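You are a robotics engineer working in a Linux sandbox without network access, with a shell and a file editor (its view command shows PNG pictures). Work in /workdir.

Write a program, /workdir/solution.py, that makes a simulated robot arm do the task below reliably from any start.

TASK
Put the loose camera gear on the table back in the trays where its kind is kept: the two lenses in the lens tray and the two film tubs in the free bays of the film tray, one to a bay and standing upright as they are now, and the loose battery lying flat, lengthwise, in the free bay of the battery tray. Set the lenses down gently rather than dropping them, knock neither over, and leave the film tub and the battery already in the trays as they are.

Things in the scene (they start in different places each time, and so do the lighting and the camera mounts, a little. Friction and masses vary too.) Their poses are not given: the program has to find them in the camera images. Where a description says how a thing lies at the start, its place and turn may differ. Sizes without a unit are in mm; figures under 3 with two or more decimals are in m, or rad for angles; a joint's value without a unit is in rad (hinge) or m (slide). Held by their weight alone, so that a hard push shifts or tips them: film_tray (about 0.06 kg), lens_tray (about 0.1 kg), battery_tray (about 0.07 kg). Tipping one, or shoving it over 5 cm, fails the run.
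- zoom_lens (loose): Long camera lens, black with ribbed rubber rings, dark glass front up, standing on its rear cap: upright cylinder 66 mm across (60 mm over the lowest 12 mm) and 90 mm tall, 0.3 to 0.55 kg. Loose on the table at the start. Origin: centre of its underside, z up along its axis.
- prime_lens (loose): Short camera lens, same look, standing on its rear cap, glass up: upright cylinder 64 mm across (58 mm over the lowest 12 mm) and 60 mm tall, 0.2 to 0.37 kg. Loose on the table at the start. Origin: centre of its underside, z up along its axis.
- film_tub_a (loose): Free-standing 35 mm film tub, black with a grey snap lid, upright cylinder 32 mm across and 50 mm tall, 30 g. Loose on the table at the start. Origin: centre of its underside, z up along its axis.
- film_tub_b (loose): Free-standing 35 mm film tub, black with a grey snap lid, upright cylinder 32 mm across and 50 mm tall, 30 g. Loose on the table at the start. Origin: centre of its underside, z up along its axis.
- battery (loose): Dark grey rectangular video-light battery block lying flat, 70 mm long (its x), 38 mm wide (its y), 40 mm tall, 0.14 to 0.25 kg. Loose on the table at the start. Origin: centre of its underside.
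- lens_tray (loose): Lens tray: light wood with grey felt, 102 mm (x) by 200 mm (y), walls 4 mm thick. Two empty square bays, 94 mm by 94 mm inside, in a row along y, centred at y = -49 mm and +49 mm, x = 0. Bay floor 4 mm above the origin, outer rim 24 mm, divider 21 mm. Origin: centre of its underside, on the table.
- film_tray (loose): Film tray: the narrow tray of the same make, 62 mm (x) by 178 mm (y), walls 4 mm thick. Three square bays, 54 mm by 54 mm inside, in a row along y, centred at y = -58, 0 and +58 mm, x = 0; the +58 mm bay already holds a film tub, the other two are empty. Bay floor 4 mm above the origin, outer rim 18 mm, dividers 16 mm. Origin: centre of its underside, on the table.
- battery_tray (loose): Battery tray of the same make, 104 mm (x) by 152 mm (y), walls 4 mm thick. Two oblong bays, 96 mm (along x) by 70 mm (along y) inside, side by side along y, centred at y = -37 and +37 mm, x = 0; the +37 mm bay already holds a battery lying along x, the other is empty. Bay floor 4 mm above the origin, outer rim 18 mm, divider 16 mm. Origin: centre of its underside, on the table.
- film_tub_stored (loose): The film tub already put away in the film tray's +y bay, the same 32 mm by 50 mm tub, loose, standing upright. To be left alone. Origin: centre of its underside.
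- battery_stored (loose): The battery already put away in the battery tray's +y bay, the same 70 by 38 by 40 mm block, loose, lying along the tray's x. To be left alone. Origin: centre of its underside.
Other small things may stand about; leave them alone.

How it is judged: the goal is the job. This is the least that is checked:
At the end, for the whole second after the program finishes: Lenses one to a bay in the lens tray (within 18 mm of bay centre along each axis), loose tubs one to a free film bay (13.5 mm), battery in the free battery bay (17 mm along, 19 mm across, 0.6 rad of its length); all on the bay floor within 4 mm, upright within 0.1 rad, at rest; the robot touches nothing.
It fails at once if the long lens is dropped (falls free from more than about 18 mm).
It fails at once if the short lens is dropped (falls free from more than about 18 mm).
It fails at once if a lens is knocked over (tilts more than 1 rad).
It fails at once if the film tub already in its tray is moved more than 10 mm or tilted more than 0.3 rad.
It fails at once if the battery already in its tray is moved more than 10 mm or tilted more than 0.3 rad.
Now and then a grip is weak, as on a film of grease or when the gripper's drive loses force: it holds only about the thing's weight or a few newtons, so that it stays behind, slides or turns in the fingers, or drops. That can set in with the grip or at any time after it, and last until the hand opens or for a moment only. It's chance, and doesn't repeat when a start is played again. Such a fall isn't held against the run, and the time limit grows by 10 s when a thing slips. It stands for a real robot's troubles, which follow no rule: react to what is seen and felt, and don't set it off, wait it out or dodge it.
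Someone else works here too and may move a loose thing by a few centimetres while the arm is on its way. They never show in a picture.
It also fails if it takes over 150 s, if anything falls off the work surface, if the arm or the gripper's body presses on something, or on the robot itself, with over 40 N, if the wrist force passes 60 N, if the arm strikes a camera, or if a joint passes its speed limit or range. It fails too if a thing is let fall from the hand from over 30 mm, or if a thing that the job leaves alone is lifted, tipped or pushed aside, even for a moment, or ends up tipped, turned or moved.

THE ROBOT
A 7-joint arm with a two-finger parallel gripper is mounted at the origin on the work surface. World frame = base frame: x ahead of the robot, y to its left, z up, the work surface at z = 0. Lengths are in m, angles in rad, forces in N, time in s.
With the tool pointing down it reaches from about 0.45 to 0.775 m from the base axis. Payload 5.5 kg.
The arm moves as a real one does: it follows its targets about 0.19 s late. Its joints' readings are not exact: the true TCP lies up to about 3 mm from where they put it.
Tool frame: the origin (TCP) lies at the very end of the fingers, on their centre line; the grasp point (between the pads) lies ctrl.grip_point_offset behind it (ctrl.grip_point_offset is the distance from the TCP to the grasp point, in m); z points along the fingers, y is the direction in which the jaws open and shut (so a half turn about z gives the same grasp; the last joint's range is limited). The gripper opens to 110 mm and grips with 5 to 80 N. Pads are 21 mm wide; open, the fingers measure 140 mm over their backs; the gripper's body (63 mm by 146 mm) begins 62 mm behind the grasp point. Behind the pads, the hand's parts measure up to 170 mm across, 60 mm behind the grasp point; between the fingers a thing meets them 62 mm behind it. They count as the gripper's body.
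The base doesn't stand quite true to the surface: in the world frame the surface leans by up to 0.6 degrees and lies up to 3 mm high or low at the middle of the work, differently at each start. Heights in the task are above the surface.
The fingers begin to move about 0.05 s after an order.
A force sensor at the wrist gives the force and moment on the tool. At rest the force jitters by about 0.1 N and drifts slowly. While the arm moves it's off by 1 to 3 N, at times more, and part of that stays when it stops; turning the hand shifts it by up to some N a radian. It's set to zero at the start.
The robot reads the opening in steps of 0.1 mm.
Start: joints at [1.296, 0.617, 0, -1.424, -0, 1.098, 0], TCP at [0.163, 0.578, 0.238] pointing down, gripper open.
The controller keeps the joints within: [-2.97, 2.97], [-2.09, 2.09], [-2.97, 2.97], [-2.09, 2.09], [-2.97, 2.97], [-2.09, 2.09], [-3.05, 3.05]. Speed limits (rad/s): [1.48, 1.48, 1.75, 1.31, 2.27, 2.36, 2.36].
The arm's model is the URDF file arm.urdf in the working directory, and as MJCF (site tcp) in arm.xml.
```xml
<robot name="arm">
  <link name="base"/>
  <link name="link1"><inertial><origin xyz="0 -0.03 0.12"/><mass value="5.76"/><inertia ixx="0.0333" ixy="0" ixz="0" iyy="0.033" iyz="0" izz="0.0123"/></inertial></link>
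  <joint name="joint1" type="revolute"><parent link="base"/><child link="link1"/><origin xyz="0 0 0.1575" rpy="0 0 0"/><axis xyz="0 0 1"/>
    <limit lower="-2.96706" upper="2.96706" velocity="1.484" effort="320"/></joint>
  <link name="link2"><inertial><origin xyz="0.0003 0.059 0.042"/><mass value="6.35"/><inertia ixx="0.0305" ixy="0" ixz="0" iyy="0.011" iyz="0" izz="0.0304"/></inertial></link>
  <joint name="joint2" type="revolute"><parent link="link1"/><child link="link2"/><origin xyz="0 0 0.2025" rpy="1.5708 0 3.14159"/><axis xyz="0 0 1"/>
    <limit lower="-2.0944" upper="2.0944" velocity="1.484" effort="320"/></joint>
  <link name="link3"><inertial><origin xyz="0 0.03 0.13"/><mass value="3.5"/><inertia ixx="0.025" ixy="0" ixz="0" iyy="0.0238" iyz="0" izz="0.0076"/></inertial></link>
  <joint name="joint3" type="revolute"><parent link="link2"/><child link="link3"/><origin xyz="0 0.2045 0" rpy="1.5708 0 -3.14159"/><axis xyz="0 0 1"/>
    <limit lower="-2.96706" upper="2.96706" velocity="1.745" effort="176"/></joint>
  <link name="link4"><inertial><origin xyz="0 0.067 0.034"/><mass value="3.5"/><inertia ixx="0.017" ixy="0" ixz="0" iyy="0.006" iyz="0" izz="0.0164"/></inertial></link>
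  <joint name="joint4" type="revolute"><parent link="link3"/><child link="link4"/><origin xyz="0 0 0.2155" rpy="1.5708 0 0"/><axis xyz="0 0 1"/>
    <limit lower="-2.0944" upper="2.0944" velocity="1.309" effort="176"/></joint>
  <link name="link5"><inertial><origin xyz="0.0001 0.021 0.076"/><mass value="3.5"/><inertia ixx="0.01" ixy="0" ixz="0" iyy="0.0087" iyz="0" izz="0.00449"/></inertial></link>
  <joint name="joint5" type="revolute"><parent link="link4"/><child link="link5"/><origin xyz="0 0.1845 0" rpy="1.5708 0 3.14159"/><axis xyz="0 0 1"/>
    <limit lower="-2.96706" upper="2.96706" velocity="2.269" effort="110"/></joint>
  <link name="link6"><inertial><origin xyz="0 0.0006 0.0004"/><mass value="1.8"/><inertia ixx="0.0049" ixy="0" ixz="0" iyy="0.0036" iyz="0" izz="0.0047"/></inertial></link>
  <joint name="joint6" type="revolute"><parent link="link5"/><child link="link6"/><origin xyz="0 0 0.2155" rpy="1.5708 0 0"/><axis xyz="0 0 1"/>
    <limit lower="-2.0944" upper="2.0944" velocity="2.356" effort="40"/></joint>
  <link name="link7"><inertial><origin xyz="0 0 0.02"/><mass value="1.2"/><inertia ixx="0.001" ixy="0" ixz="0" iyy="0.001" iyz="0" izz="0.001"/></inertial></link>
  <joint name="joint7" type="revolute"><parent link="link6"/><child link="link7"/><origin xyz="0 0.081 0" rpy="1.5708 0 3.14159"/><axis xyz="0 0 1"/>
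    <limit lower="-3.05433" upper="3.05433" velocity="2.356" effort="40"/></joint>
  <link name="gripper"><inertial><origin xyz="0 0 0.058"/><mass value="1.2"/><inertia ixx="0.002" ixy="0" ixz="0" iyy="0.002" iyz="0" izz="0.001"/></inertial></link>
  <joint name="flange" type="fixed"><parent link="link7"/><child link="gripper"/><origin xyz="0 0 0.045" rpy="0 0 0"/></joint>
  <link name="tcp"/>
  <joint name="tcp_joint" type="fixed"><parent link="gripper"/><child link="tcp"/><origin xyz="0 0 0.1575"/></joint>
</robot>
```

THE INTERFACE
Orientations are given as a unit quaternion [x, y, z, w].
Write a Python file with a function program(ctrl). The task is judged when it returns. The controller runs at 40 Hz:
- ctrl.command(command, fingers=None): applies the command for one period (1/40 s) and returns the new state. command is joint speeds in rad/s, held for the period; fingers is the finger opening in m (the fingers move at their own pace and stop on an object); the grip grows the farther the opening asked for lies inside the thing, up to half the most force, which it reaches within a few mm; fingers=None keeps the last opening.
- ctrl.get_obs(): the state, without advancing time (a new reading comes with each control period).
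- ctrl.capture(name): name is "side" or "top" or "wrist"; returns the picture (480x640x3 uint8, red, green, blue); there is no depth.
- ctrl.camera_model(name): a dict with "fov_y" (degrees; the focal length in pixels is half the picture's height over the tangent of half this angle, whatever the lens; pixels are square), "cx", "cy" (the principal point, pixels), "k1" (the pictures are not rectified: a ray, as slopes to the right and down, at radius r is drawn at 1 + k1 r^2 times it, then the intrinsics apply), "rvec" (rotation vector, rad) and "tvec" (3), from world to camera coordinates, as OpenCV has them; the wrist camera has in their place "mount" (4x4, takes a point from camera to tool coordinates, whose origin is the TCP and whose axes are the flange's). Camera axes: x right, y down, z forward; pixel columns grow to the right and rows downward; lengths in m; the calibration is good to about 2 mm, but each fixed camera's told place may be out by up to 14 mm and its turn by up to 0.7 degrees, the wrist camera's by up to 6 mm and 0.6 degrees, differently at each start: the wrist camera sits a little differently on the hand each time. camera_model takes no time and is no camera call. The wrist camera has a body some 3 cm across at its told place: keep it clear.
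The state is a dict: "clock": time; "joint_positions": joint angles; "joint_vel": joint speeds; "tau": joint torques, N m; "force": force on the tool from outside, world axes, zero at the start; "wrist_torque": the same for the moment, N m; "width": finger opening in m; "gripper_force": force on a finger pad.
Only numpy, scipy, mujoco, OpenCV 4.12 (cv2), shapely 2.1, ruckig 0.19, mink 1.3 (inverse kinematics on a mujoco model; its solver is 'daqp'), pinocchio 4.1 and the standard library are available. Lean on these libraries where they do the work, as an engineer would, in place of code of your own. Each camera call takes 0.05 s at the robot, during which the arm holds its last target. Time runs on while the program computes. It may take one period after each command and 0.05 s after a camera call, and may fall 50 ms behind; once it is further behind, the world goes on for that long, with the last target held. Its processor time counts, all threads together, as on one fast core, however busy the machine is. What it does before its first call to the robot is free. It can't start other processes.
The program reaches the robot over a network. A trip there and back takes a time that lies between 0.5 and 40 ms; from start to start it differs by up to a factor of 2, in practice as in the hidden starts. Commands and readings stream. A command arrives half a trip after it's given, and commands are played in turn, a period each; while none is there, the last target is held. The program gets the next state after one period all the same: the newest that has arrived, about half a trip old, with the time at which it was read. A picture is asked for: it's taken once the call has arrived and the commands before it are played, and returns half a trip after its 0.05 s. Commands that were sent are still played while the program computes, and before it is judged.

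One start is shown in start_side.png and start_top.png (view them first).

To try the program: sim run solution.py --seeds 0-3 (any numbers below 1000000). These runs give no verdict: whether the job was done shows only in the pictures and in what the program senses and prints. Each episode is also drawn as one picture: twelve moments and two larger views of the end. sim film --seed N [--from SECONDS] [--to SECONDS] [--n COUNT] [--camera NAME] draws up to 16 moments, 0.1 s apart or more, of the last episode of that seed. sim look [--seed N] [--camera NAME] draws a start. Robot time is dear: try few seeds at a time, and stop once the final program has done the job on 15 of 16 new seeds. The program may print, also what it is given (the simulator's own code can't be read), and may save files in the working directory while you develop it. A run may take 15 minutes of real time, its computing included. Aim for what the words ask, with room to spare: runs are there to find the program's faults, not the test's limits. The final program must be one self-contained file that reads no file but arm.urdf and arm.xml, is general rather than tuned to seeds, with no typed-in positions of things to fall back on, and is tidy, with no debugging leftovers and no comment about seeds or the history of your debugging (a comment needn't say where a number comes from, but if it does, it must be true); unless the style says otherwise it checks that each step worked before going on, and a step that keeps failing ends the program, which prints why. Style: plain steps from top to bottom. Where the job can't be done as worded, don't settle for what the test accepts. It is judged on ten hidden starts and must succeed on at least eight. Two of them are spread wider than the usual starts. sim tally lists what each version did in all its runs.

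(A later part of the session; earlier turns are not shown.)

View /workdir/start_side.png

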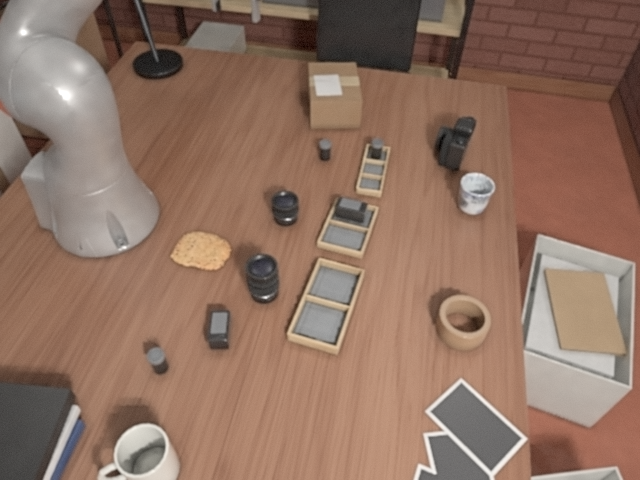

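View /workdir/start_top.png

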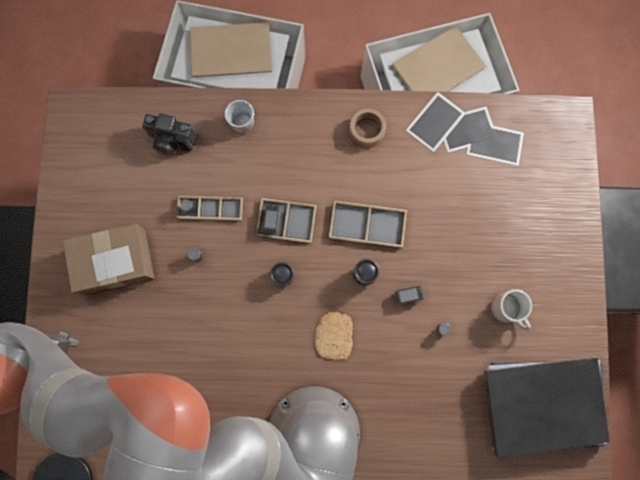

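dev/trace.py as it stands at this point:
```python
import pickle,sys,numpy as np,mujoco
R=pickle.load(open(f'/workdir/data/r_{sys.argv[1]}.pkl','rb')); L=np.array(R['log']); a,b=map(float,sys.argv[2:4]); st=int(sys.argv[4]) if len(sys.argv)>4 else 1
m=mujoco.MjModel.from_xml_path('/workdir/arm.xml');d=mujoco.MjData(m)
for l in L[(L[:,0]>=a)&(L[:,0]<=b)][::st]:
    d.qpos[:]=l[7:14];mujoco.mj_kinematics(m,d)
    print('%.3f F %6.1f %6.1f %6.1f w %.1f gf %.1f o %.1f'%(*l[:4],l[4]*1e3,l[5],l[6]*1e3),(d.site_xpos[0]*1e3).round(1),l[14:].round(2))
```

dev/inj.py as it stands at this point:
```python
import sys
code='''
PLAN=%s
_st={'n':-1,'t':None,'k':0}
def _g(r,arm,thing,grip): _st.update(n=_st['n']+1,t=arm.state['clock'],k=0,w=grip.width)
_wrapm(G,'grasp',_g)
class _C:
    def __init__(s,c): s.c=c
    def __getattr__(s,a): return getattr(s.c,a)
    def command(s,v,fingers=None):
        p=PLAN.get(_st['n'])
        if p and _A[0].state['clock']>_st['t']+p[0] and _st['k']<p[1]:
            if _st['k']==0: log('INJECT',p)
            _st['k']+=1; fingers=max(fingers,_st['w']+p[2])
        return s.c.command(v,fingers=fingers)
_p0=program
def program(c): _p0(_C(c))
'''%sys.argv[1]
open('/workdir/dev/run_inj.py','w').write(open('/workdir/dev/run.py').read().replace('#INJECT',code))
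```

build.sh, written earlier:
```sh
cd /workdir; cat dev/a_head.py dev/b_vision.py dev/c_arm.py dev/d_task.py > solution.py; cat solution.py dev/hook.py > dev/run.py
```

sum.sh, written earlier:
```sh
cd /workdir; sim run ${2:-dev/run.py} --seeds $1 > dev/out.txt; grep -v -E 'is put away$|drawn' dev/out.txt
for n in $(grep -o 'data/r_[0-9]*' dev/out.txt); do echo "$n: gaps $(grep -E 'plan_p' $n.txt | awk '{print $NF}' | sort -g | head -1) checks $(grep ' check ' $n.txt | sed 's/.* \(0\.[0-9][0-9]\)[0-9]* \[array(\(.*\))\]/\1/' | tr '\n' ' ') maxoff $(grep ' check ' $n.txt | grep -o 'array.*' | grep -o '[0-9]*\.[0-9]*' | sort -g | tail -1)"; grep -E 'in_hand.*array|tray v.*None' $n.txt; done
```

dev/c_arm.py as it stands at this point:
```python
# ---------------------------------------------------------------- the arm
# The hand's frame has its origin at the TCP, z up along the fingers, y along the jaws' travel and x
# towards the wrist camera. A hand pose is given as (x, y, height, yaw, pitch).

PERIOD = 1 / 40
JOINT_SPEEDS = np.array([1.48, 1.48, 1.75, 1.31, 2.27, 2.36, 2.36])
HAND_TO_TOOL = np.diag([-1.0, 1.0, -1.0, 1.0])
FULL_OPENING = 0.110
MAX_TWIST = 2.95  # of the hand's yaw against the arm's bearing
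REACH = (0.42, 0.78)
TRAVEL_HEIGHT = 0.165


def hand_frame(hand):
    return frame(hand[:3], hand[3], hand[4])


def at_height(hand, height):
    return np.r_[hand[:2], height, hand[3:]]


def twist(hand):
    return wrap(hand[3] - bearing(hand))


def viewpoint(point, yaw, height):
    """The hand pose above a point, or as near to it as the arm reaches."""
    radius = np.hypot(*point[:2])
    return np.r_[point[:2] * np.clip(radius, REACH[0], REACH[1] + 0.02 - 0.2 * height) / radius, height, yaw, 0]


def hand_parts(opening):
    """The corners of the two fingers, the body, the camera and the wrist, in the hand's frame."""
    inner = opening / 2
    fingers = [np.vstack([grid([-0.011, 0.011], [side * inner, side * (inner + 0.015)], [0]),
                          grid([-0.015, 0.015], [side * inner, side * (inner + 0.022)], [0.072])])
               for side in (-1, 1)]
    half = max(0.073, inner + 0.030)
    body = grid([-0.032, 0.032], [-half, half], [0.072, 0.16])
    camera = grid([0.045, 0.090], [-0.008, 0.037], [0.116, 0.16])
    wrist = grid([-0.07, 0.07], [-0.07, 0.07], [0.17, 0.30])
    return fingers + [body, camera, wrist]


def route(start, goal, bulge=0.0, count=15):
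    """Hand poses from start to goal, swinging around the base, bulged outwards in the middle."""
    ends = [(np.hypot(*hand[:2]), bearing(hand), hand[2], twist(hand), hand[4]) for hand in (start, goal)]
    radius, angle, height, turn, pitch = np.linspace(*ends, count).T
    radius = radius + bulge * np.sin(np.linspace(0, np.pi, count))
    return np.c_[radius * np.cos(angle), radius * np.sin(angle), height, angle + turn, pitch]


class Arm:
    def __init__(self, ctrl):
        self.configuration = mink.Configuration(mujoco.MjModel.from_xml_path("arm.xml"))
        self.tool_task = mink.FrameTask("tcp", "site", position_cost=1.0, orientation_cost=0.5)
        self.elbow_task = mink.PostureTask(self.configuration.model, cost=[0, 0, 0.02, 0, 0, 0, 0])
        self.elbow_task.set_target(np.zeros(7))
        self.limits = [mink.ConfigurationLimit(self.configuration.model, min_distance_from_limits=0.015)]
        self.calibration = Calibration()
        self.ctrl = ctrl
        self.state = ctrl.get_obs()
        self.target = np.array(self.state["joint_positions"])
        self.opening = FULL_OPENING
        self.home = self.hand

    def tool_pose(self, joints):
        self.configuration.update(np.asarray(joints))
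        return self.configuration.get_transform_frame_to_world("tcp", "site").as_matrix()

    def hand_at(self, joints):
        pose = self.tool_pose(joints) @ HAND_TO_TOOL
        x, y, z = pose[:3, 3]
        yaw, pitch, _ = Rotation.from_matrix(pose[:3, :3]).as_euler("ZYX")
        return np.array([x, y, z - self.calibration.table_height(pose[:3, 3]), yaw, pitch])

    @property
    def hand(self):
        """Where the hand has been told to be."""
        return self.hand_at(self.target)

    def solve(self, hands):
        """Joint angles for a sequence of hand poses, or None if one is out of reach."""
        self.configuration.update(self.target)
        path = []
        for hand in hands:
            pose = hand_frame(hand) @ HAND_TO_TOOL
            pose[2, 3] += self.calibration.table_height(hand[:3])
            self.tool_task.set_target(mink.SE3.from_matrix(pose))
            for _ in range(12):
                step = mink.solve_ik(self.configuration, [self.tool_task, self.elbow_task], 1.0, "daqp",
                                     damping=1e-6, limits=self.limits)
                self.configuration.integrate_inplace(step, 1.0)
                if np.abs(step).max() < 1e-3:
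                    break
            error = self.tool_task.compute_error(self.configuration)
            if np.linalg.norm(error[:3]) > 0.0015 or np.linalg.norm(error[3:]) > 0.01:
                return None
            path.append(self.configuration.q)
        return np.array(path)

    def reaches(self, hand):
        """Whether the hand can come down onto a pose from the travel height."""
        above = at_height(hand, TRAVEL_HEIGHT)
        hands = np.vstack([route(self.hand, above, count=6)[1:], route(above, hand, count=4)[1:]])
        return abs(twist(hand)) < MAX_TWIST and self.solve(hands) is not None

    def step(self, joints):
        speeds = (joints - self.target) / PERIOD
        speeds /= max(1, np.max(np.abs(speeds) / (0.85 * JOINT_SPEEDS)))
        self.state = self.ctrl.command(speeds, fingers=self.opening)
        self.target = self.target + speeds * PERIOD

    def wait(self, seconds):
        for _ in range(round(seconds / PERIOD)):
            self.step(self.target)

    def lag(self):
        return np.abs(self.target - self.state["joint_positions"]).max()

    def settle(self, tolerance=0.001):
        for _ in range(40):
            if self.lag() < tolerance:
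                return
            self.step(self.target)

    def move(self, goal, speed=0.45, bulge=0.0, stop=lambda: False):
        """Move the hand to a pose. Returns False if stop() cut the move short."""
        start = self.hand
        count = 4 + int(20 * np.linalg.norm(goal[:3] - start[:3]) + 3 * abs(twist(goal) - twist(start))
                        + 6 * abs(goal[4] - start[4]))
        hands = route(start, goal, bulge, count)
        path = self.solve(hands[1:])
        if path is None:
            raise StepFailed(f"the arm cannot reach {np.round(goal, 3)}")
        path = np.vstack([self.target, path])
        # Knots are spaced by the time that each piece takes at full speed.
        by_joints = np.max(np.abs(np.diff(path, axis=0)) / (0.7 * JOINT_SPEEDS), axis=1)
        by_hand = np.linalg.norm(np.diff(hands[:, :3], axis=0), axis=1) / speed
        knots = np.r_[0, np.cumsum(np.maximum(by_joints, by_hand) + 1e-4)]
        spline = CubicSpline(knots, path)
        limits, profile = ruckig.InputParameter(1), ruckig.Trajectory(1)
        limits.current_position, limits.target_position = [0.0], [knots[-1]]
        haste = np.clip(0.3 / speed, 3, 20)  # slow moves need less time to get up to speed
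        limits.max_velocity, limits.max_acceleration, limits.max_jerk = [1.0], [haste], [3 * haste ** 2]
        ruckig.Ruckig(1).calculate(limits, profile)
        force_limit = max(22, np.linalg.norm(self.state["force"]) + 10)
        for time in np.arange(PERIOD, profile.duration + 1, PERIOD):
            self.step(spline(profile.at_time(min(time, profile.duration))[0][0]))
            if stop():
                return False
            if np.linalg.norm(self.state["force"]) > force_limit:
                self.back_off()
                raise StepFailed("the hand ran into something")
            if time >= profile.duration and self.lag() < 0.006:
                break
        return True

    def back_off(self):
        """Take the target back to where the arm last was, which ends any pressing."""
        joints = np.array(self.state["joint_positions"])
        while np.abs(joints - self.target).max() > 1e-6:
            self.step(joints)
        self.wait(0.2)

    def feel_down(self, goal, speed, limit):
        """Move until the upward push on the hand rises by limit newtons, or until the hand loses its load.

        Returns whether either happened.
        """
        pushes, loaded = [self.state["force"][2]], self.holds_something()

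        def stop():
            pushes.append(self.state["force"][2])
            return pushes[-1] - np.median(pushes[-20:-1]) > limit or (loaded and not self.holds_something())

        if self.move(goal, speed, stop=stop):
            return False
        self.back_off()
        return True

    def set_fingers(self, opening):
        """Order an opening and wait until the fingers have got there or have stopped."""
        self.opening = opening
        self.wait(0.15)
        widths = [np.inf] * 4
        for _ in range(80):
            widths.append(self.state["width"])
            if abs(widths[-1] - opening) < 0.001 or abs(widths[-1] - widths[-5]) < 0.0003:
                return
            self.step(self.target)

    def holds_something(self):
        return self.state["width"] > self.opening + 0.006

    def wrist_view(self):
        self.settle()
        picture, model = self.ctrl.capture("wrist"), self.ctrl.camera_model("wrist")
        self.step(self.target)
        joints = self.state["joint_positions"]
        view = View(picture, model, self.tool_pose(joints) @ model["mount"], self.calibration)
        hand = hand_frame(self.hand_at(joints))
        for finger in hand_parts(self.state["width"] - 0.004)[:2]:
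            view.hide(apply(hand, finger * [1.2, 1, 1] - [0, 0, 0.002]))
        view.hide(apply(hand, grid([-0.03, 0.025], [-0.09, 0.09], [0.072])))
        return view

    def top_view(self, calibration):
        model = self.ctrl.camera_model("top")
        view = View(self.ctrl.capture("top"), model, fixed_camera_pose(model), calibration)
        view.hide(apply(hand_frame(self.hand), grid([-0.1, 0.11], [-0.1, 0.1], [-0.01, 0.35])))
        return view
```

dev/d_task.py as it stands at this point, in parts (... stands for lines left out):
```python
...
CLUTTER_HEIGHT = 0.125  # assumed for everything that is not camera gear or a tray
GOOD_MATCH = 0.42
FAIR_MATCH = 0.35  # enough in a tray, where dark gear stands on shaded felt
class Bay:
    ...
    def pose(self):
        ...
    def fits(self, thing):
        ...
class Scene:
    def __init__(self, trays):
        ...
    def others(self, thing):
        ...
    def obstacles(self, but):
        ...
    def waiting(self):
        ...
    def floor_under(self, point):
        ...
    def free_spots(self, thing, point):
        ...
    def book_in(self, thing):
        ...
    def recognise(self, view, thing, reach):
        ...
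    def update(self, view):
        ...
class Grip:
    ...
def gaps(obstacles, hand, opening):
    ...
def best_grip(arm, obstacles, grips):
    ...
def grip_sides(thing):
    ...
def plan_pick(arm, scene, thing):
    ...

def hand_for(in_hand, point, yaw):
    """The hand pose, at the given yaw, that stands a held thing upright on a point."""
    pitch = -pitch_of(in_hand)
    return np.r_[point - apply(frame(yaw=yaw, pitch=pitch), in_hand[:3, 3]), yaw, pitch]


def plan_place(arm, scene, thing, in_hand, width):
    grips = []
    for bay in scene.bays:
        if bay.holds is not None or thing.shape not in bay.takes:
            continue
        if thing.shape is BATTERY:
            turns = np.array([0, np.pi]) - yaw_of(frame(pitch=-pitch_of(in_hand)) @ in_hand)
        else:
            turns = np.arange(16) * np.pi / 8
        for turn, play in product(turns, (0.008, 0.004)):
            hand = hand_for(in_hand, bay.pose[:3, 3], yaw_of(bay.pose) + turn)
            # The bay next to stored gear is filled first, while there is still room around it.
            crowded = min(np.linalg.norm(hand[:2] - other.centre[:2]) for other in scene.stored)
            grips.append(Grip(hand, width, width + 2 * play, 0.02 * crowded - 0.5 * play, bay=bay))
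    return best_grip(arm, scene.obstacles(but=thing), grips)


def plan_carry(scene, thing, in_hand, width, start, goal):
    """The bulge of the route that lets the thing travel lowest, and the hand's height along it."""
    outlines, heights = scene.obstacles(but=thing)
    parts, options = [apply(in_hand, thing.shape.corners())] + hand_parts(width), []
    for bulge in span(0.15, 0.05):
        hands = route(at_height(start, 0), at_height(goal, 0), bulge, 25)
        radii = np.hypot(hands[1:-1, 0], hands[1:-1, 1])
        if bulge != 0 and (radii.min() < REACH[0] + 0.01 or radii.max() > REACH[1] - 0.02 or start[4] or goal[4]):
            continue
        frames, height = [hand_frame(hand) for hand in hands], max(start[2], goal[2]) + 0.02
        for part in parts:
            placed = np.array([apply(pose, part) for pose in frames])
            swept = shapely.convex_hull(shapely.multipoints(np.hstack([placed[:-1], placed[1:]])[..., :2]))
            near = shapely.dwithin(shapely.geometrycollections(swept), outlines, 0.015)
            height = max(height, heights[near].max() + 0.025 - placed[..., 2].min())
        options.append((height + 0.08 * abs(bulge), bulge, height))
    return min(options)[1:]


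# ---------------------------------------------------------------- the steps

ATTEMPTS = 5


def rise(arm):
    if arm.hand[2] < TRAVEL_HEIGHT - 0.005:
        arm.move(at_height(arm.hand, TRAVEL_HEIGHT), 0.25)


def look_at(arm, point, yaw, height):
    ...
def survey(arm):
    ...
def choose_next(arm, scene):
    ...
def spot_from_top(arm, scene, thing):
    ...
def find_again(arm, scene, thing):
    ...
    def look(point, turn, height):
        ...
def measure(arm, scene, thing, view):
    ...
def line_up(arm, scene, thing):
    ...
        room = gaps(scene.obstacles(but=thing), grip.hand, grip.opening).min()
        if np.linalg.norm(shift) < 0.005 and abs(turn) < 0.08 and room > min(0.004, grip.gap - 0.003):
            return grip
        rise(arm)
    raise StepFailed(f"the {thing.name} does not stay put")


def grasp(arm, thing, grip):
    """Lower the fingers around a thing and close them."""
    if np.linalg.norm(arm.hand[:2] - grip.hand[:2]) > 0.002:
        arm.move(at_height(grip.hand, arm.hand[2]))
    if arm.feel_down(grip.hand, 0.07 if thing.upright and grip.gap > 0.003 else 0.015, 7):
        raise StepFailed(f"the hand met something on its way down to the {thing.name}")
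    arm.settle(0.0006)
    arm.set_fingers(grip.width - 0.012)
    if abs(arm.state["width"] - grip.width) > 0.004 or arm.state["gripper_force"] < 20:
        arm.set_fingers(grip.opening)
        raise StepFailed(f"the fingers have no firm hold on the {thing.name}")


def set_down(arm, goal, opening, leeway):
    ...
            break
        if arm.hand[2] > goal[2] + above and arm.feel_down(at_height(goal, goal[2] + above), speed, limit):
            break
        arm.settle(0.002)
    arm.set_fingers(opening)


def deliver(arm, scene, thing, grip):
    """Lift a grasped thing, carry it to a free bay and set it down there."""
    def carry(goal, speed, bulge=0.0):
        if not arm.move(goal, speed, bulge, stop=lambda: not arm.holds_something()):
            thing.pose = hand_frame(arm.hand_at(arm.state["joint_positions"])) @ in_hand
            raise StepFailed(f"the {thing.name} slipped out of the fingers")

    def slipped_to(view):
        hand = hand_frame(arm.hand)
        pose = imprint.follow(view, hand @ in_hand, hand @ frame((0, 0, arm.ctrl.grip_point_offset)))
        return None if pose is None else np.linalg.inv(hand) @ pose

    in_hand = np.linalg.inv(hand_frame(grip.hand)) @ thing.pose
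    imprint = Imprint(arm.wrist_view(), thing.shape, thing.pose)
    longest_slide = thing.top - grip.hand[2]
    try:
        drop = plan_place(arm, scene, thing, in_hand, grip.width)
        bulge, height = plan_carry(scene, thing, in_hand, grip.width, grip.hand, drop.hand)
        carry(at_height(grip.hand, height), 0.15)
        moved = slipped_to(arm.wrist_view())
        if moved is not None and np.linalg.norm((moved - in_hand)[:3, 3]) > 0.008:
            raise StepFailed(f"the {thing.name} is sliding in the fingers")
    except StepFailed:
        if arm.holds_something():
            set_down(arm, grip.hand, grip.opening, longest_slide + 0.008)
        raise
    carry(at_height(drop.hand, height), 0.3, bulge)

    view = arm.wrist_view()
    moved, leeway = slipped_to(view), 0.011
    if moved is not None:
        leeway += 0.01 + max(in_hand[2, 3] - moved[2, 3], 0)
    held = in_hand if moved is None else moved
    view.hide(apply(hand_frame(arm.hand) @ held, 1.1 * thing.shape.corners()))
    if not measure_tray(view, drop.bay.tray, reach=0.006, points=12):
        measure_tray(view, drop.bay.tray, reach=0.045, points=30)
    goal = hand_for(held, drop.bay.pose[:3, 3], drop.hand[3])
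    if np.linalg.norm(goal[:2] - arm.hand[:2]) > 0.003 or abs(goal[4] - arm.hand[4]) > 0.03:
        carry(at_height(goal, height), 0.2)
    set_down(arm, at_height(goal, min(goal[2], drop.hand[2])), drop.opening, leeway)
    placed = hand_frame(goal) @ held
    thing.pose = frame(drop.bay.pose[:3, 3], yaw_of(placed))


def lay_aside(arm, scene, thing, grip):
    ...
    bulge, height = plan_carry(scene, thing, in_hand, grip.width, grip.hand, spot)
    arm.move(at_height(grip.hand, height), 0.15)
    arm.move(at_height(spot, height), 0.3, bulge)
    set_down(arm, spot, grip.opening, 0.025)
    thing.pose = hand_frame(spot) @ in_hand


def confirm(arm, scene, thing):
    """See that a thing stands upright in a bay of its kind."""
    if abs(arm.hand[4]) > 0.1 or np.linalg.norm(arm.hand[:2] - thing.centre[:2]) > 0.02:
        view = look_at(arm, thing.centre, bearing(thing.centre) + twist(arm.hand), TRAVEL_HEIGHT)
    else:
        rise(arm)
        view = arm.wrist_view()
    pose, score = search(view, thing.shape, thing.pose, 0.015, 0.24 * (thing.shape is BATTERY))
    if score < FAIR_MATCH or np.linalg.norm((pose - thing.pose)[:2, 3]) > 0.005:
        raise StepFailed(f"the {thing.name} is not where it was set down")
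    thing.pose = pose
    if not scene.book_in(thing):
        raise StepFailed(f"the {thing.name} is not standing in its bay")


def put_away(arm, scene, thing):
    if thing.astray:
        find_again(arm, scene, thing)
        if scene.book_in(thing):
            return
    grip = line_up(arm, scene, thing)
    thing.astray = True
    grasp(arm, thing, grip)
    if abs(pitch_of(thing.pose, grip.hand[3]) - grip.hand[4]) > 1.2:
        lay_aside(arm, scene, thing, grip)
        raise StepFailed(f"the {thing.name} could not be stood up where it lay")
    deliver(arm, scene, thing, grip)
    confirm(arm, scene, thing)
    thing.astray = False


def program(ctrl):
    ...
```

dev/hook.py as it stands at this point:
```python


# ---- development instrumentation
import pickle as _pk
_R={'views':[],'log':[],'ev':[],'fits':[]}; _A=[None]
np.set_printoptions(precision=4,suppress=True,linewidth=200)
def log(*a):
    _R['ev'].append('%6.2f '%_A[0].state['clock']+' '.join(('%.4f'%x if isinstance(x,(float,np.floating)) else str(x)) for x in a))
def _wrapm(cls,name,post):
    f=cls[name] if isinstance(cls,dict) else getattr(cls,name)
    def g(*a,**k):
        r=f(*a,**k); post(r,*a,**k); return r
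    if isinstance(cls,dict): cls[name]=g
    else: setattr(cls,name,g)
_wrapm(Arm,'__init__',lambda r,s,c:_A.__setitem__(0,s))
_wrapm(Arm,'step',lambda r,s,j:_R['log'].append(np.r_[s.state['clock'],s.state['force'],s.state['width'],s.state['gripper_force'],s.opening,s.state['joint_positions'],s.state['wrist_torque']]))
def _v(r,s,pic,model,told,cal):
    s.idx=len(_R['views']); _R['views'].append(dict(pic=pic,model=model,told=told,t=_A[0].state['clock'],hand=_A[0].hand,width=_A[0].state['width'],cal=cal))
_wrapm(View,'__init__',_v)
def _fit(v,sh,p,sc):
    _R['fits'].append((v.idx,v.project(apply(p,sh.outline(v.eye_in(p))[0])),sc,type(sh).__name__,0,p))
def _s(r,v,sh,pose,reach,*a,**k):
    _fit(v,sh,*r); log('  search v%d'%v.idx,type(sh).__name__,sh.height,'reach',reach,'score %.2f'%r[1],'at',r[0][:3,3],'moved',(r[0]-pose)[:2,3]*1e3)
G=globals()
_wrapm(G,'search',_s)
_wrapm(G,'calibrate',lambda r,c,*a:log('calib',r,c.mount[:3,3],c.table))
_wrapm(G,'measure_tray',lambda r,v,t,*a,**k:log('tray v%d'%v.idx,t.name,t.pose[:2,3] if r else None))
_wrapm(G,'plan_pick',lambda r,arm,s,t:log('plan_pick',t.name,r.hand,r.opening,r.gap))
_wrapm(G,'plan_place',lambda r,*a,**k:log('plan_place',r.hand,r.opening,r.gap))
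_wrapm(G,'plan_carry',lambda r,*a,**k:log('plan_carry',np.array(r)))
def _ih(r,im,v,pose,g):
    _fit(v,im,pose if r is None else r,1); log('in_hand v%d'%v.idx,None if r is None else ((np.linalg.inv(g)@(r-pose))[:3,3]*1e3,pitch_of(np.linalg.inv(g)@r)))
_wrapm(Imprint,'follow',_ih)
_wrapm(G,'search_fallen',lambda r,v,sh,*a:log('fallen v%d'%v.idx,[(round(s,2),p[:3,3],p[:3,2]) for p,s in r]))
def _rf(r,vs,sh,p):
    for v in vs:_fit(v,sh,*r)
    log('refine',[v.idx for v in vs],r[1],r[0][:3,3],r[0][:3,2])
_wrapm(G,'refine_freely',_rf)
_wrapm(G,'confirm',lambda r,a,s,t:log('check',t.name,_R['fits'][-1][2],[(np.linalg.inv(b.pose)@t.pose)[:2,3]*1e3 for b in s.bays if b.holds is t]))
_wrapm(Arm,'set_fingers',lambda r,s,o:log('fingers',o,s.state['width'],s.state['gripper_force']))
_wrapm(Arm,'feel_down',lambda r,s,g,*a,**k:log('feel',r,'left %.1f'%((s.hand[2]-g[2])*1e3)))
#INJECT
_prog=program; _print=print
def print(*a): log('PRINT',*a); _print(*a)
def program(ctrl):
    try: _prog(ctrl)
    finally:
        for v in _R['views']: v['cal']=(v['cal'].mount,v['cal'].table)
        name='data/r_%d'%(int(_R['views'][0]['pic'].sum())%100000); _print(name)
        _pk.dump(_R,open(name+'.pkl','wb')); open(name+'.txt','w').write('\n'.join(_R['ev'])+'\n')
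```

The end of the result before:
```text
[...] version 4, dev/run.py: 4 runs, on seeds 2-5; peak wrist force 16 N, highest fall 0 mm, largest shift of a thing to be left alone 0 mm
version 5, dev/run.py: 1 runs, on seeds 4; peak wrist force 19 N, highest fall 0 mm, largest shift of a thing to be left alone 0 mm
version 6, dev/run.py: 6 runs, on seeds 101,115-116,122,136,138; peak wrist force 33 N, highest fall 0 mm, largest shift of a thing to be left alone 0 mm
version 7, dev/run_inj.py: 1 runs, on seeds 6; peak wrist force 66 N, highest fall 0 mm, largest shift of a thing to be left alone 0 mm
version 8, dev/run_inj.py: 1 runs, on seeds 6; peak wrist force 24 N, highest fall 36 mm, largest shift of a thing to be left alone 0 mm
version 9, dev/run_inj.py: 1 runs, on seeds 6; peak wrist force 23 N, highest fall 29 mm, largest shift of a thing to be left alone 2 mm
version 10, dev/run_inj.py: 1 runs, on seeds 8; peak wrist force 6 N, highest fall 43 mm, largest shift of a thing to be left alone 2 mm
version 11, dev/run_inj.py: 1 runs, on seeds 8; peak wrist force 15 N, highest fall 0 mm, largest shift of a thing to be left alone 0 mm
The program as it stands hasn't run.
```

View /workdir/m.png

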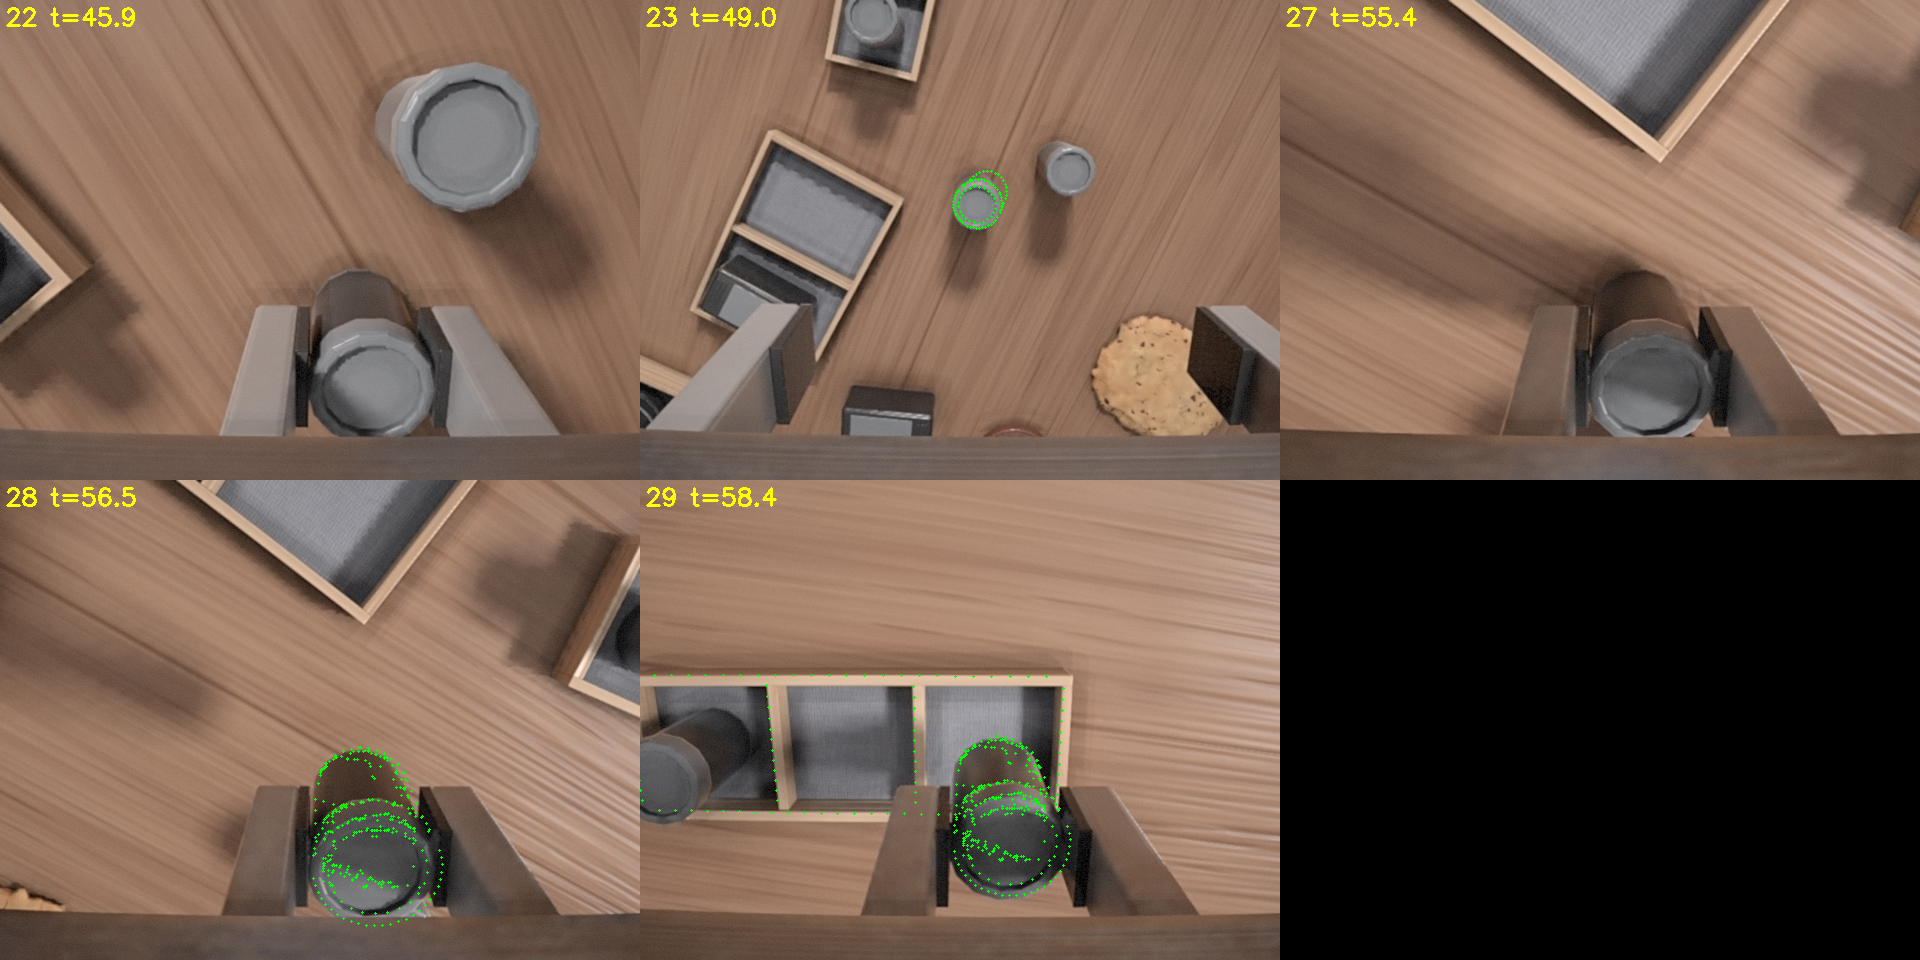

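```bash
cd /workdir; python - <<'E'
import pickle,glob,numpy as np
for f in glob.glob('data/r_*.pkl'):
    L=np.array(pickle.load(open(f,'rb'))['log']); held=(L[:,4]>L[:,6]+.006)&(L[:,4]<L[:,6]+.0125)
    held&=np.roll(held,3)&np.roll(held,6); w=held&(L[:,5]<35); i=np.flatnonzero(w&~np.roll(w,1))
    print(f,int((held&~np.roll(held,1)).sum()),[(round(L[k,0],1),round(np.argmin(w[k:])/40,2),round(L[k:k+np.argmin(w[k:]),5].min(),1)) for k in i])
E
python dev/trace.py 30189 56.4 62.4 6
```

```text
data/r_64909.pkl 5 [(np.float64(67.7), np.float64(6.95), np.float64(9.7))]
data/r_66576.pkl 5 [(np.float64(40.7), np.float64(0.12), np.float64(1.9))]
data/r_3481.pkl 5 [(np.float64(66.5), np.float64(0.32), np.float64(16.7))]
data/r_74546.pkl 5 []
data/r_13647.pkl 8 [(np.float64(43.7), np.float64(6.88), np.float64(27.3)), (np.float64(59.0), np.float64(0.02), np.float64(0.0)), (np.float64(110.5), np.float64(2.22), np.float64(34.0))]
data/r_31605.pkl 4 []
data/r_42586.pkl 5 []
data/r_76067.pkl 5 []
data/r_30189.pkl 6 [(np.float64(45.9), np.float64(0.62), np.float64(0.0)), (np.float64(56.5), np.float64(0.28), np.float64(3.2))]
data/r_27165.pkl 6 [(np.float64(55.5), np.float64(0.1), np.float64(19.4)), (np.float64(81.4), np.float64(8.25), np.float64(3.6))]
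data/r_22983.pkl 5 []
data/r_35943.pkl 5 []
data/r_2029.pkl 5 [(np.float64(74.8), np.float64(0.1), np.float64(17.0))]
56.400 F   -1.0    1.4    0.0 w 31.4 gf 40.0 o 20.0 [ 462.7 -132.4   79.2] [-0.   -0.02  0.02]
56.700 F   -0.6    1.4   -0.3 w 31.9 gf 3.2 o 20.0 [ 462.6 -132.4   79.8] [-0.   -0.01  0.02]
56.850 F    0.0    2.2   -0.7 w 31.9 gf 3.2 o 20.0 [ 462.6 -133.6   79.8] [ 0.06 -0.01  0.03]
57.000 F   -0.9    3.6   -1.7 w 31.1 gf 40.0 o 20.0 [ 463.  -144.5   79.9] [0.11 0.04 0.03]
57.150 F   -0.9    1.7    0.4 w 31.1 gf 40.0 o 20.0 [ 469.7 -171.    79.9] [0.05 0.07 0.03]
57.300 F    0.1    2.3    0.3 w 31.1 gf 40.0 o 20.0 [ 488.3 -206.    80.1] [-0.    0.03  0.02]
57.450 F   -0.2    0.8   -0.9 w 31.1 gf 40.0 o 20.0 [ 513.4 -241.8   80.2] [-0.03 -0.02  0.02]
57.600 F    0.8    2.2   -1.2 w 31.1 gf 40.0 o 20.0 [ 539.3 -276.1   80.3] [-0.03 -0.05  0.03]
57.750 F    1.5    1.6    1.7 w 31.1 gf 40.0 o 20.0 [ 561.2 -305.4   80.4] [-0.08 -0.06  0.02]
57.900 F    1.4   -0.0   -0.3 w 31.1 gf 40.0 o 20.0 [ 574.5 -324.1   80.5] [-0.11 -0.08  0.02]
58.050 F   -0.2    1.9   -0.4 w 31.1 gf 40.0 o 20.0 [ 579.4 -331.3   80.5] [-0.03 -0.04  0.04]
58.200 F   -0.8    2.6   -0.3 w 31.1 gf 40.0 o 20.0 [ 580.6 -333.    80.5] [-0.03 -0.03  0.05]
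58.533 F   -0.8    2.5   -0.4 w 31.1 gf 40.0 o 20.0 [ 580.9 -333.5   80.6] [-0.   -0.02  0.03]
58.683 F   -0.9    2.4   -0.2 w 31.1 gf 40.0 o 20.0 [ 581.  -333.5   80.4] [-0.02 -0.01  0.03]
58.833 F   -0.7    2.1    0.3 w 31.1 gf 40.0 o 20.0 [ 581.2 -333.3   77.7] [-0.02  0.01  0.04]
58.983 F   -0.8    2.3   -0.5 w 31.1 gf 40.0 o 20.0 [ 581.7 -332.8   71.5] [-0.01 -0.01  0.03]
59.133 F   -0.7    2.2   -0.7 w 31.1 gf 40.0 o 20.0 [ 582.  -332.5   67.2] [-0.01 -0.01  0.03]
59.283 F   -0.7    2.3    0.1 w 31.1 gf 40.0 o 20.0 [ 582.1 -332.4   65.9] [-0.01 -0.01  0.03]
59.433 F   -0.7    2.4   -0.0 w 31.1 gf 40.0 o 20.0 [ 582.1 -332.4   65.1] [-0.02 -0.01  0.02]
59.583 F   -1.0    2.4   -0.5 w 31.1 gf 40.0 o 20.0 [ 582.1 -332.4   63.8] [-0.01 -0.02  0.03]
59.733 F   -0.7    2.6    0.2 w 31.1 gf 40.0 o 20.0 [ 582.1 -332.4   62.3] [-0.01 -0.02  0.03]
59.883 F   -0.8    2.3   -0.2 w 31.1 gf 40.0 o 20.0 [ 582.1 -332.4   60.8] [-0.   -0.03  0.03]
60.033 F   -0.5    2.2   -0.2 w 31.1 gf 40.0 o 20.0 [ 582.1 -332.4   59.3] [-0.02 -0.    0.03]
60.183 F   -0.5    2.3   -0.3 w 31.1 gf 40.0 o 20.0 [ 582.1 -332.4   57.8] [-0.01 -0.    0.03]
60.333 F   -0.8    2.6   -0.2 w 31.1 gf 40.0 o 20.0 [ 582.1 -332.4   56.3] [-0.01 -0.01  0.03]
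60.483 F   -0.7    2.4   -0.3 w 31.1 gf 40.0 o 20.0 [ 582.1 -332.4   54.8] [-0.01 -0.02  0.03]
60.633 F   -1.0    2.3   -0.3 w 31.1 gf 40.0 o 20.0 [ 582.1 -332.4   53.3] [-0.   -0.01  0.02]
60.783 F   -0.8    2.5   -0.1 w 31.1 gf 40.0 o 20.0 [ 582.1 -332.4   51.8] [ 0.   -0.01  0.03]
60.933 F   -1.3    2.8   -0.2 w 31.1 gf 40.0 o 20.0 [ 582.1 -332.4   50.3] [-0.01 -0.01  0.02]
61.083 F   -0.5    2.7    0.6 w 31.1 gf 40.0 o 20.0 [ 582.1 -332.4   48.8] [-0.   -0.01  0.05]
61.233 F   -0.8    2.4   -0.5 w 31.1 gf 40.0 o 20.0 [ 582.1 -332.4   47.3] [-0.01 -0.01  0.03]
61.383 F   -0.7    2.3   -0.0 w 31.1 gf 40.0 o 20.0 [ 582.1 -332.4   45.8] [-0.01  0.    0.03]
61.533 F   -0.7    2.8   -0.2 w 31.1 gf 40.0 o 20.0 [ 582.1 -332.4   44.3] [-0.01 -0.03  0.04]
61.683 F   -1.0    2.4   -0.3 w 31.1 gf 40.0 o 20.0 [ 582.1 -332.4   42.8] [-0.    0.    0.03]
61.833 F   -0.7    2.3   -0.2 w 31.1 gf 40.0 o 20.0 [ 582.1 -332.4   41.3] [-0.01 -0.01  0.03]
61.983 F   -1.5    6.2   17.8 w 31.1 gf 40.0 o 20.0 [ 582.5 -332.3   40.4] [ 0.69  0.24 -0.  ]
62.133 F   -1.1    3.8    5.4 w 31.1 gf 40.0 o 20.0 [ 582.4 -332.3   40.6] [0.28 0.05 0.02]
62.283 F   -0.9    2.4   -0.1 w 44.4 gf 0.0 o 48.0 [ 582.2 -332.4   40.5] [-0.01  0.    0.03]
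```

```bash
cd /workdir; python - <<'E'
s=open('dev/c_arm.py').read()
a=s.index('    def feel_down'); b=s.index('    def set_fingers')
s=s[:a]+'''    def feel_down(self, goal, speed, limit, stop=lambda: False):
        """Move until the upward push on the hand rises by limit newtons. Returns whether it did."""
        pushes = [self.state["force"][2]] * 2

        def pushed():
            return pushes[-1] - np.median(pushes[-20:-1]) > limit

        def watch():
            pushes.append(self.state["force"][2])
            return pushed() or stop()

        if not self.move(goal, speed, stop=watch):
            self.back_off()
        return pushed()

'''+s[b:]
s=s.replace('''        self.target = self.target + speeds * PERIOD
''','''        self.target = self.target + speeds * PERIOD
        self.weakest_grip = min(self.weakest_grip, self.state["gripper_force"])
''').replace('''        self.home = self.hand
''','''        self.weakest_grip = 0.0  # the least pad force since the fingers last closed
        self.home = self.hand
''')
open('dev/c_arm.py','w').write(s)

s=open('dev/d_task.py').read()
a=s.index('def grasp('); b=s.index('def confirm(')
s=s[:a]+'''class Load:
    """A thing in the fingers, watched for slipping by the pad force, the opening and the wrist camera."""

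    def __init__(self, arm, thing, grip):
        self.arm, self.thing, self.width = arm, thing, grip.width
        self.as_gripped = self.in_hand = np.linalg.inv(hand_frame(grip.hand)) @ thing.pose
        self.longest_slide = thing.top - grip.hand[2]
        arm.weakest_grip = arm.state["gripper_force"]
        self.imprint = Imprint(arm.wrist_view(), thing.shape, thing.pose)

    def weakened(self):
        return self.arm.weakest_grip < FIRM_GRIP

    def slide(self):
        return np.linalg.norm((self.in_hand - self.as_gripped)[:3, 3])

    def lost(self):
        return not self.arm.holds_something()

    def check(self):
        self.thing.pose = hand_frame(self.arm.hand_at(self.arm.state["joint_positions"])) @ self.in_hand
        if self.lost():
            raise StepFailed(f"the {self.thing.name} slipped out of the fingers")

    def look(self):
        """Measure where the thing sits in the fingers. Returns the picture, with the thing masked."""
        view, hand = self.arm.wrist_view(), hand_frame(self.arm.hand)
        self.check()
        between_pads = hand @ frame((0, 0, self.arm.ctrl.grip_point_offset))
        moved = self.imprint.follow(view, hand @ self.as_gripped, between_pads)
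        self.in_hand = self.as_gripped if moved is None else np.linalg.inv(hand) @ moved
        view.hide(apply(hand @ self.in_hand, 1.1 * self.thing.shape.corners()))
        return view

    def carry(self, goal, speed, bulge=0.0):
        """Move the thing. Returns False if the move was cut short because the grip weakened."""
        was_weak = self.weakened()
        arrived = self.arm.move(goal, speed, bulge, stop=lambda: self.lost() or self.weakened() != was_weak)
        self.check()
        return arrived

    def set_down(self, goal, opening):
        """Lower the thing until it stands, and let go. The hand creeps wherever the thing could touch."""
        def leeway():
            return 0.011 + self.longest_slide * (self.weakened() or self.slide() > 0)

        arm, touched = self.arm, False
        while not (touched or self.lost()) and arm.hand[2] > goal[2] + leeway() + 0.001:
            planned = leeway()
            touched = arm.feel_down(at_height(goal, goal[2] + planned), 0.06, 6,
                                    stop=lambda: self.lost() or leeway() > planned)
        for above, speed, limit in ((0.002, 0.01, 4), (-0.004, 0.004, 2.5)):
            if not (touched or self.lost()) and arm.hand[2] > goal[2] + above:
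                arm.settle(0.002)
                touched = arm.feel_down(at_height(goal, goal[2] + above), speed, limit, stop=self.lost)
        arm.set_fingers(opening)


def grasp(arm, thing, grip):
    """Lower the fingers around a thing and close them firmly on it."""
    if np.linalg.norm(arm.hand[:2] - grip.hand[:2]) > 0.002:
        arm.move(at_height(grip.hand, arm.hand[2]))
    if arm.feel_down(grip.hand, 0.07 if thing.upright and grip.gap > 0.003 else 0.012, 7):
        raise StepFailed(f"the hand met something on its way down to the {thing.name}")
    arm.settle(0.0006)
    for _ in range(ATTEMPTS):
        arm.set_fingers(grip.width - 0.012)
        if abs(arm.state["width"] - grip.width) > 0.004:
            arm.set_fingers(grip.opening)
            break
        load = Load(arm, thing, grip)
        if not load.weakened():
            return load
        print(f"{arm.state['clock']:.0f} s: the grip on the {thing.name} is weak; gripping again")
        arm.set_fingers(grip.opening)
    raise StepFailed(f"the fingers get no firm hold on the {thing.name}")


def transport(arm, scene, load, grip, goal):
    """Lift a load and carry it to above a hand pose. If it slips at the lift, it is put back."""
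    bulge, height = plan_carry(scene, load, grip.hand, goal)
    if load.carry(at_height(grip.hand, height), 0.15):
        load.look()
    if load.weakened() or load.slide() > 0.008:
        load.set_down(grip.hand, grip.opening)
        raise StepFailed(f"the hold on the {load.thing.name} gave way at the lift")
    if not load.carry(at_height(goal, height), 0.3, bulge):
        # The thing may hang lower now, and a weak grip needs a gentler ride.
        load.look()
        bulge, height = plan_carry(scene, load, arm.hand, goal)
        load.carry(at_height(arm.hand, max(height, arm.hand[2])), 0.1)
        load.carry(at_height(goal, height), 0.18, bulge)


def deliver(arm, scene, load, grip):
    """Take a load to a free bay, measure the tray again, and set the load down upright in the bay's middle."""
    try:
        drop = plan_place(arm, scene, load)
    except StepFailed:
        arm.set_fingers(grip.opening)
        raise
    transport(arm, scene, load, grip, drop.hand)
    view = load.look()
    if not measure_tray(view, drop.bay.tray, reach=0.006, points=12):
        measure_tray(view, drop.bay.tray, reach=0.045, points=30)
    spot = drop.bay.pose[:3, 3]
    goal = at_height(hand_for(load.in_hand, spot, drop.hand[3]), drop.hand[2])
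    while np.linalg.norm(goal[:2] - arm.hand[:2]) > 0.003 or abs(goal[4] - arm.hand[4]) > 0.03:
        load.carry(at_height(goal, arm.hand[2]), 0.2)
    load.set_down(goal, drop.opening)
    load.thing.pose = frame(spot, yaw_of(hand_frame(goal) @ load.in_hand))


def lay_aside(arm, scene, load, grip):
    """Lay a load that is held on its side on a free spot, across the arm, where the hand can lean to it."""
    height = -apply(load.in_hand, load.thing.shape.corners())[:, 2].min()
    spots = [Grip(np.r_[radius * np.cos(angle), radius * np.sin(angle), height, angle + turn, 0], grip.width,
                  grip.opening, cost=0.01 * abs(angle - bearing(grip.hand)))
             for radius, angle, turn in product((0.48, 0.54, 0.6), span(0.7, 0.1), (-np.pi / 2, np.pi / 2))]
    outlines, heights = scene.obstacles(but=load.thing)
    goal = best_grip(arm, (shapely.buffer(outlines, 0.05), heights), spots).hand
    transport(arm, scene, load, grip, goal)
    load.set_down(goal, grip.opening)


'''+s[b:]
s=s.replace('''    grasp(arm, thing, grip)
    if abs(pitch_of(thing.pose, grip.hand[3]) - grip.hand[4]) > 1.2:
        lay_aside(arm, scene, thing, grip)''','''    load = grasp(arm, thing, grip)
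    if abs(pitch_of(load.in_hand)) > 1.2:
        lay_aside(arm, scene, load, grip)''').replace('    deliver(arm, scene, thing, grip)','    deliver(arm, scene, load, grip)')
s=s.replace('ATTEMPTS = 5\n','ATTEMPTS = 5\nFIRM_GRIP = 35  # newtons on a pad; a sound grip has 40\n')
s=s.replace('''def plan_place(arm, scene, thing, in_hand, width):
    grips = []
''','''def plan_place(arm, scene, load):
    thing, in_hand, grips = load.thing, load.in_hand, []
''').replace('Grip(hand, width, width + 2 * play, 0.02','Grip(hand, load.width, load.width + 2 * play, 0.02')
a=s.index('def plan_carry'); b=s.index('# ---------------------------------------------------------------- the steps')
s=s[:a]+'''def plan_carry(scene, load, start, goal):
    """The bulge of the route that stays lowest and passes over the least, and the hand's height along it."""
    outlines, heights = scene.obstacles(but=load.thing)
    options = []
    for bulge in span(0.15, 0.05):
        hands = route(at_height(start, 0), at_height(goal, 0), bulge, 25)
        radii = np.hypot(hands[1:-1, 0], hands[1:-1, 1])
        if bulge != 0 and (radii.min() < REACH[0] + 0.01 or radii.max() > REACH[1] - 0.02 or abs(goal[4]) > 0.1):
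            continue
        frames, height = [hand_frame(hand) for hand in hands], 0
        for part in hand_parts(load.width) + [apply(load.in_hand, load.thing.shape.corners())]:
            placed = np.array([apply(pose, part) for pose in frames])
            swept = shapely.convex_hull(shapely.multipoints(np.hstack([placed[:-1], placed[1:]])[..., :2]))
            near = shapely.dwithin(shapely.geometrycollections(swept), outlines, 0.015)
            height = max(height, heights[near].max() + 0.025 - placed[..., 2].min())
        under_the_load = heights[near].sum()
        options.append((height + 0.5 * under_the_load + 0.08 * abs(bulge), bulge, height))
    return min(options)[1:]


'''+s[b:]
open('dev/d_task.py','w').write(s)
s=open('dev/hook.py').read()
s=s.replace("_prog=program","_prog=program")
open('dev/hook.py','w').write(s)
E
cat >> dev/sum.sh <<'E'
python - $(grep -o 'data/r_[0-9]*' dev/out.txt) <<'P'
import pickle,sys,numpy as np
for f in sys.argv[1:]:
    L=np.array(pickle.load(open(f+'.pkl','rb'))['log']); held=(L[:,4]>L[:,6]+.006)&(L[:,4]<L[:,6]+.0125)
    held&=np.roll(held,3)&np.roll(held,6); w=held&(L[:,5]<35); i=np.flatnonzero(w&~np.roll(w,1))
    if len(i): print(f,'weak',[(float(round(L[k,0],1)),float(round(np.argmin(w[k:])/40,2)),float(round(L[k:k+np.argmin(w[k:]),5].min(),1))) for k in i])
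P
E
sh dev/build.sh; python dev/inj.py "{2:(1.95,12,0.003)}"; sh dev/sum.sh 8 dev/run_inj.py; f=$(ls -t data/r_*.txt|head -1); awk '$1>45.5' $f | grep -v -E 'TrayShape|search|feel False'
```

```text
seed 8: ran (114.76 s, 6.67 s of it while the program computed)
  peaks (forces smoothed over 0.04 s; joint_speed as a share of its limit): {'wrist_N': 6.54, 'joint_speed': 0.7}; upsets: ['zoom_lens was moved 16 mm at 15.7 s']
  printed:
    49 s: the second film tub slipped out of the fingers; trying again
    60 s: the fingers get no firm hold on the second film tub; trying again
    83 s: the second film tub is not where it was set down; trying again
    97 s: the second film tub is nowhere to be seen; trying again
    Giving up: the second film tub is nowhere to be seen
    data/r_30189
1 run
data/r_30189: gaps -0.0013 checks 0.59 0.55  maxoff 0.9577
data/r_30189 weak [(48.3, 0.02, 0.0)]
 46.20 fingers 0.0200 0.0314 39.9961
 46.29 plan_place [ 0.5729 -0.2761  0.029   4.4595 -0.    ] 0.0480 0.0110
 46.29 plan_carry [0.    0.104]
 47.66 in_hand v23 None
 48.26 INJECT (1.95, 12, 0.003)
 48.97 PRINT 49 s: the second film tub slipped out of the fingers; trying again
 51.17 fallen v25 [(np.float64(0.51), array([ 0.4573, -0.1857,  0.018 ]), array([0.9659, 0.2588, 0.    ])), (np.float64(0.35), array([ 0.5815, -0.2743,  0.002 ]), array([0., 0., 1.]))]
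 53.72 refine [25, 26] 0.5388 [ 0.4601 -0.1895  0.0161] [ 0.9215  0.3399 -0.188 ]
 53.72 plan_pick second film tub [ 0.4938 -0.177   0.0237  0.3534  0.6399] 0.0440 -0.0008
 53.72 plan_pick second film tub [ 0.4938 -0.177   0.0237  0.3534  0.6399] 0.0440 -0.0008
 59.83 fingers 0.0200 0.0273 38.6979
 60.05 fingers 0.0440 0.0432 0.0000
 60.05 PRINT 60 s: the fingers get no firm hold on the second film tub; trying again
 62.66 fallen v27 [(np.float64(0.55), array([ 0.459 , -0.1874,  0.018 ]), array([0.9659, 0.2588, 0.    ])), (np.float64(0.34), array([ 0.5782, -0.256 ,  0.002 ]), array([0., 0., 1.]))]
 65.08 refine [27, 28] 0.5358 [ 0.4534 -0.193   0.0161] [ 0.9224  0.3604 -0.1393]
 65.08 plan_pick second film tub [ 0.4869 -0.1799  0.0231  3.5141 -0.6153] 0.0440 -0.0013
 65.08 plan_pick second film tub [ 0.4869 -0.1799  0.0231  3.5141 -0.6153] 0.0440 -0.0013
 71.67 fingers 0.0200 0.0291 39.8972
 71.75 plan_place [ 0.5697 -0.2803  0.0396  4.0668  1.0953] 0.0480 0.0118
 71.75 plan_carry [0.     0.1204]
 73.18 in_hand v30 None
 75.74 in_hand v31 None
 75.74 tray v31 film tray [ 0.5719 -0.279 ]
 79.74 feel True left 4.2
 79.97 fingers 0.0480 0.0471 0.0000
 82.70 PRINT 83 s: the second film tub is not where it was set down; trying again
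 84.22 fallen v33 [(np.float64(0.54), array([ 0.5619, -0.329 ,  0.018 ]), array([1., 0., 0.])), (np.float64(0.4), array([ 0.5919, -0.329 ,  0.002 ]), array([0., 0., 1.]))]
 86.64 refine [33, 34] 0.3348 [ 0.5621 -0.3333  0.0025] [0.9942 0.0898 0.0599]
 86.64 refine [33, 34] 0.2555 [ 0.5979 -0.3324 -0.01  ] [-0.1688  0.1368  0.9761]
 95.03 fallen v36 [(np.float64(0.3), array([ 0.079 , -0.7059,  0.018 ]), array([-0.2588, -0.9659,  0.    ])), (np.float64(0.28), array([ 0.2625, -0.86  ,  0.002 ]), array([0., 0., 1.]))]
 97.40 refine [36, 37] 0.3194 [ 0.0691 -0.7018  0.0401] [ 0.0781 -0.9965 -0.03  ]
 97.40 refine [36, 37] 0.1820 [ 0.2764 -0.869   0.0024] [-0.2746  0.1197  0.9541]
 97.40 PRINT 97 s: the second film tub is nowhere to be seen; trying again
100.17 fallen v38 [(np.float64(0.5), array([ 0.5769, -0.269 ,  0.002 ]), array([0., 0., 1.])), (np.float64(0.46), array([ 0.5619, -0.269 ,  0.018 ]), array([1., 0., 0.]))]
102.68 refine [38, 39] 0.3601 [ 0.5757 -0.2678  0.0013] [ 0.0499 -0.01    0.9987]
102.68 refine [38, 39] 0.3989 [ 0.5561 -0.277  -0.002 ] [0.9955 0.0899 0.0299]
110.91 fallen v41 [(np.float64(0.45), array([ 0.2875, -0.85  ,  0.018 ]), array([0., 1., 0.])), (np.float64(0.08), array([ 0.0725, -0.735 ,  0.002 ]), array([0., 0., 1.]))]
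113.27 refine [41, 42] 0.1365 [ 0.2927 -0.8519  0.0051] [-0.0898  0.9942 -0.0599]
113.27 PRINT Giving up: the second film tub is nowhere to be seen
```

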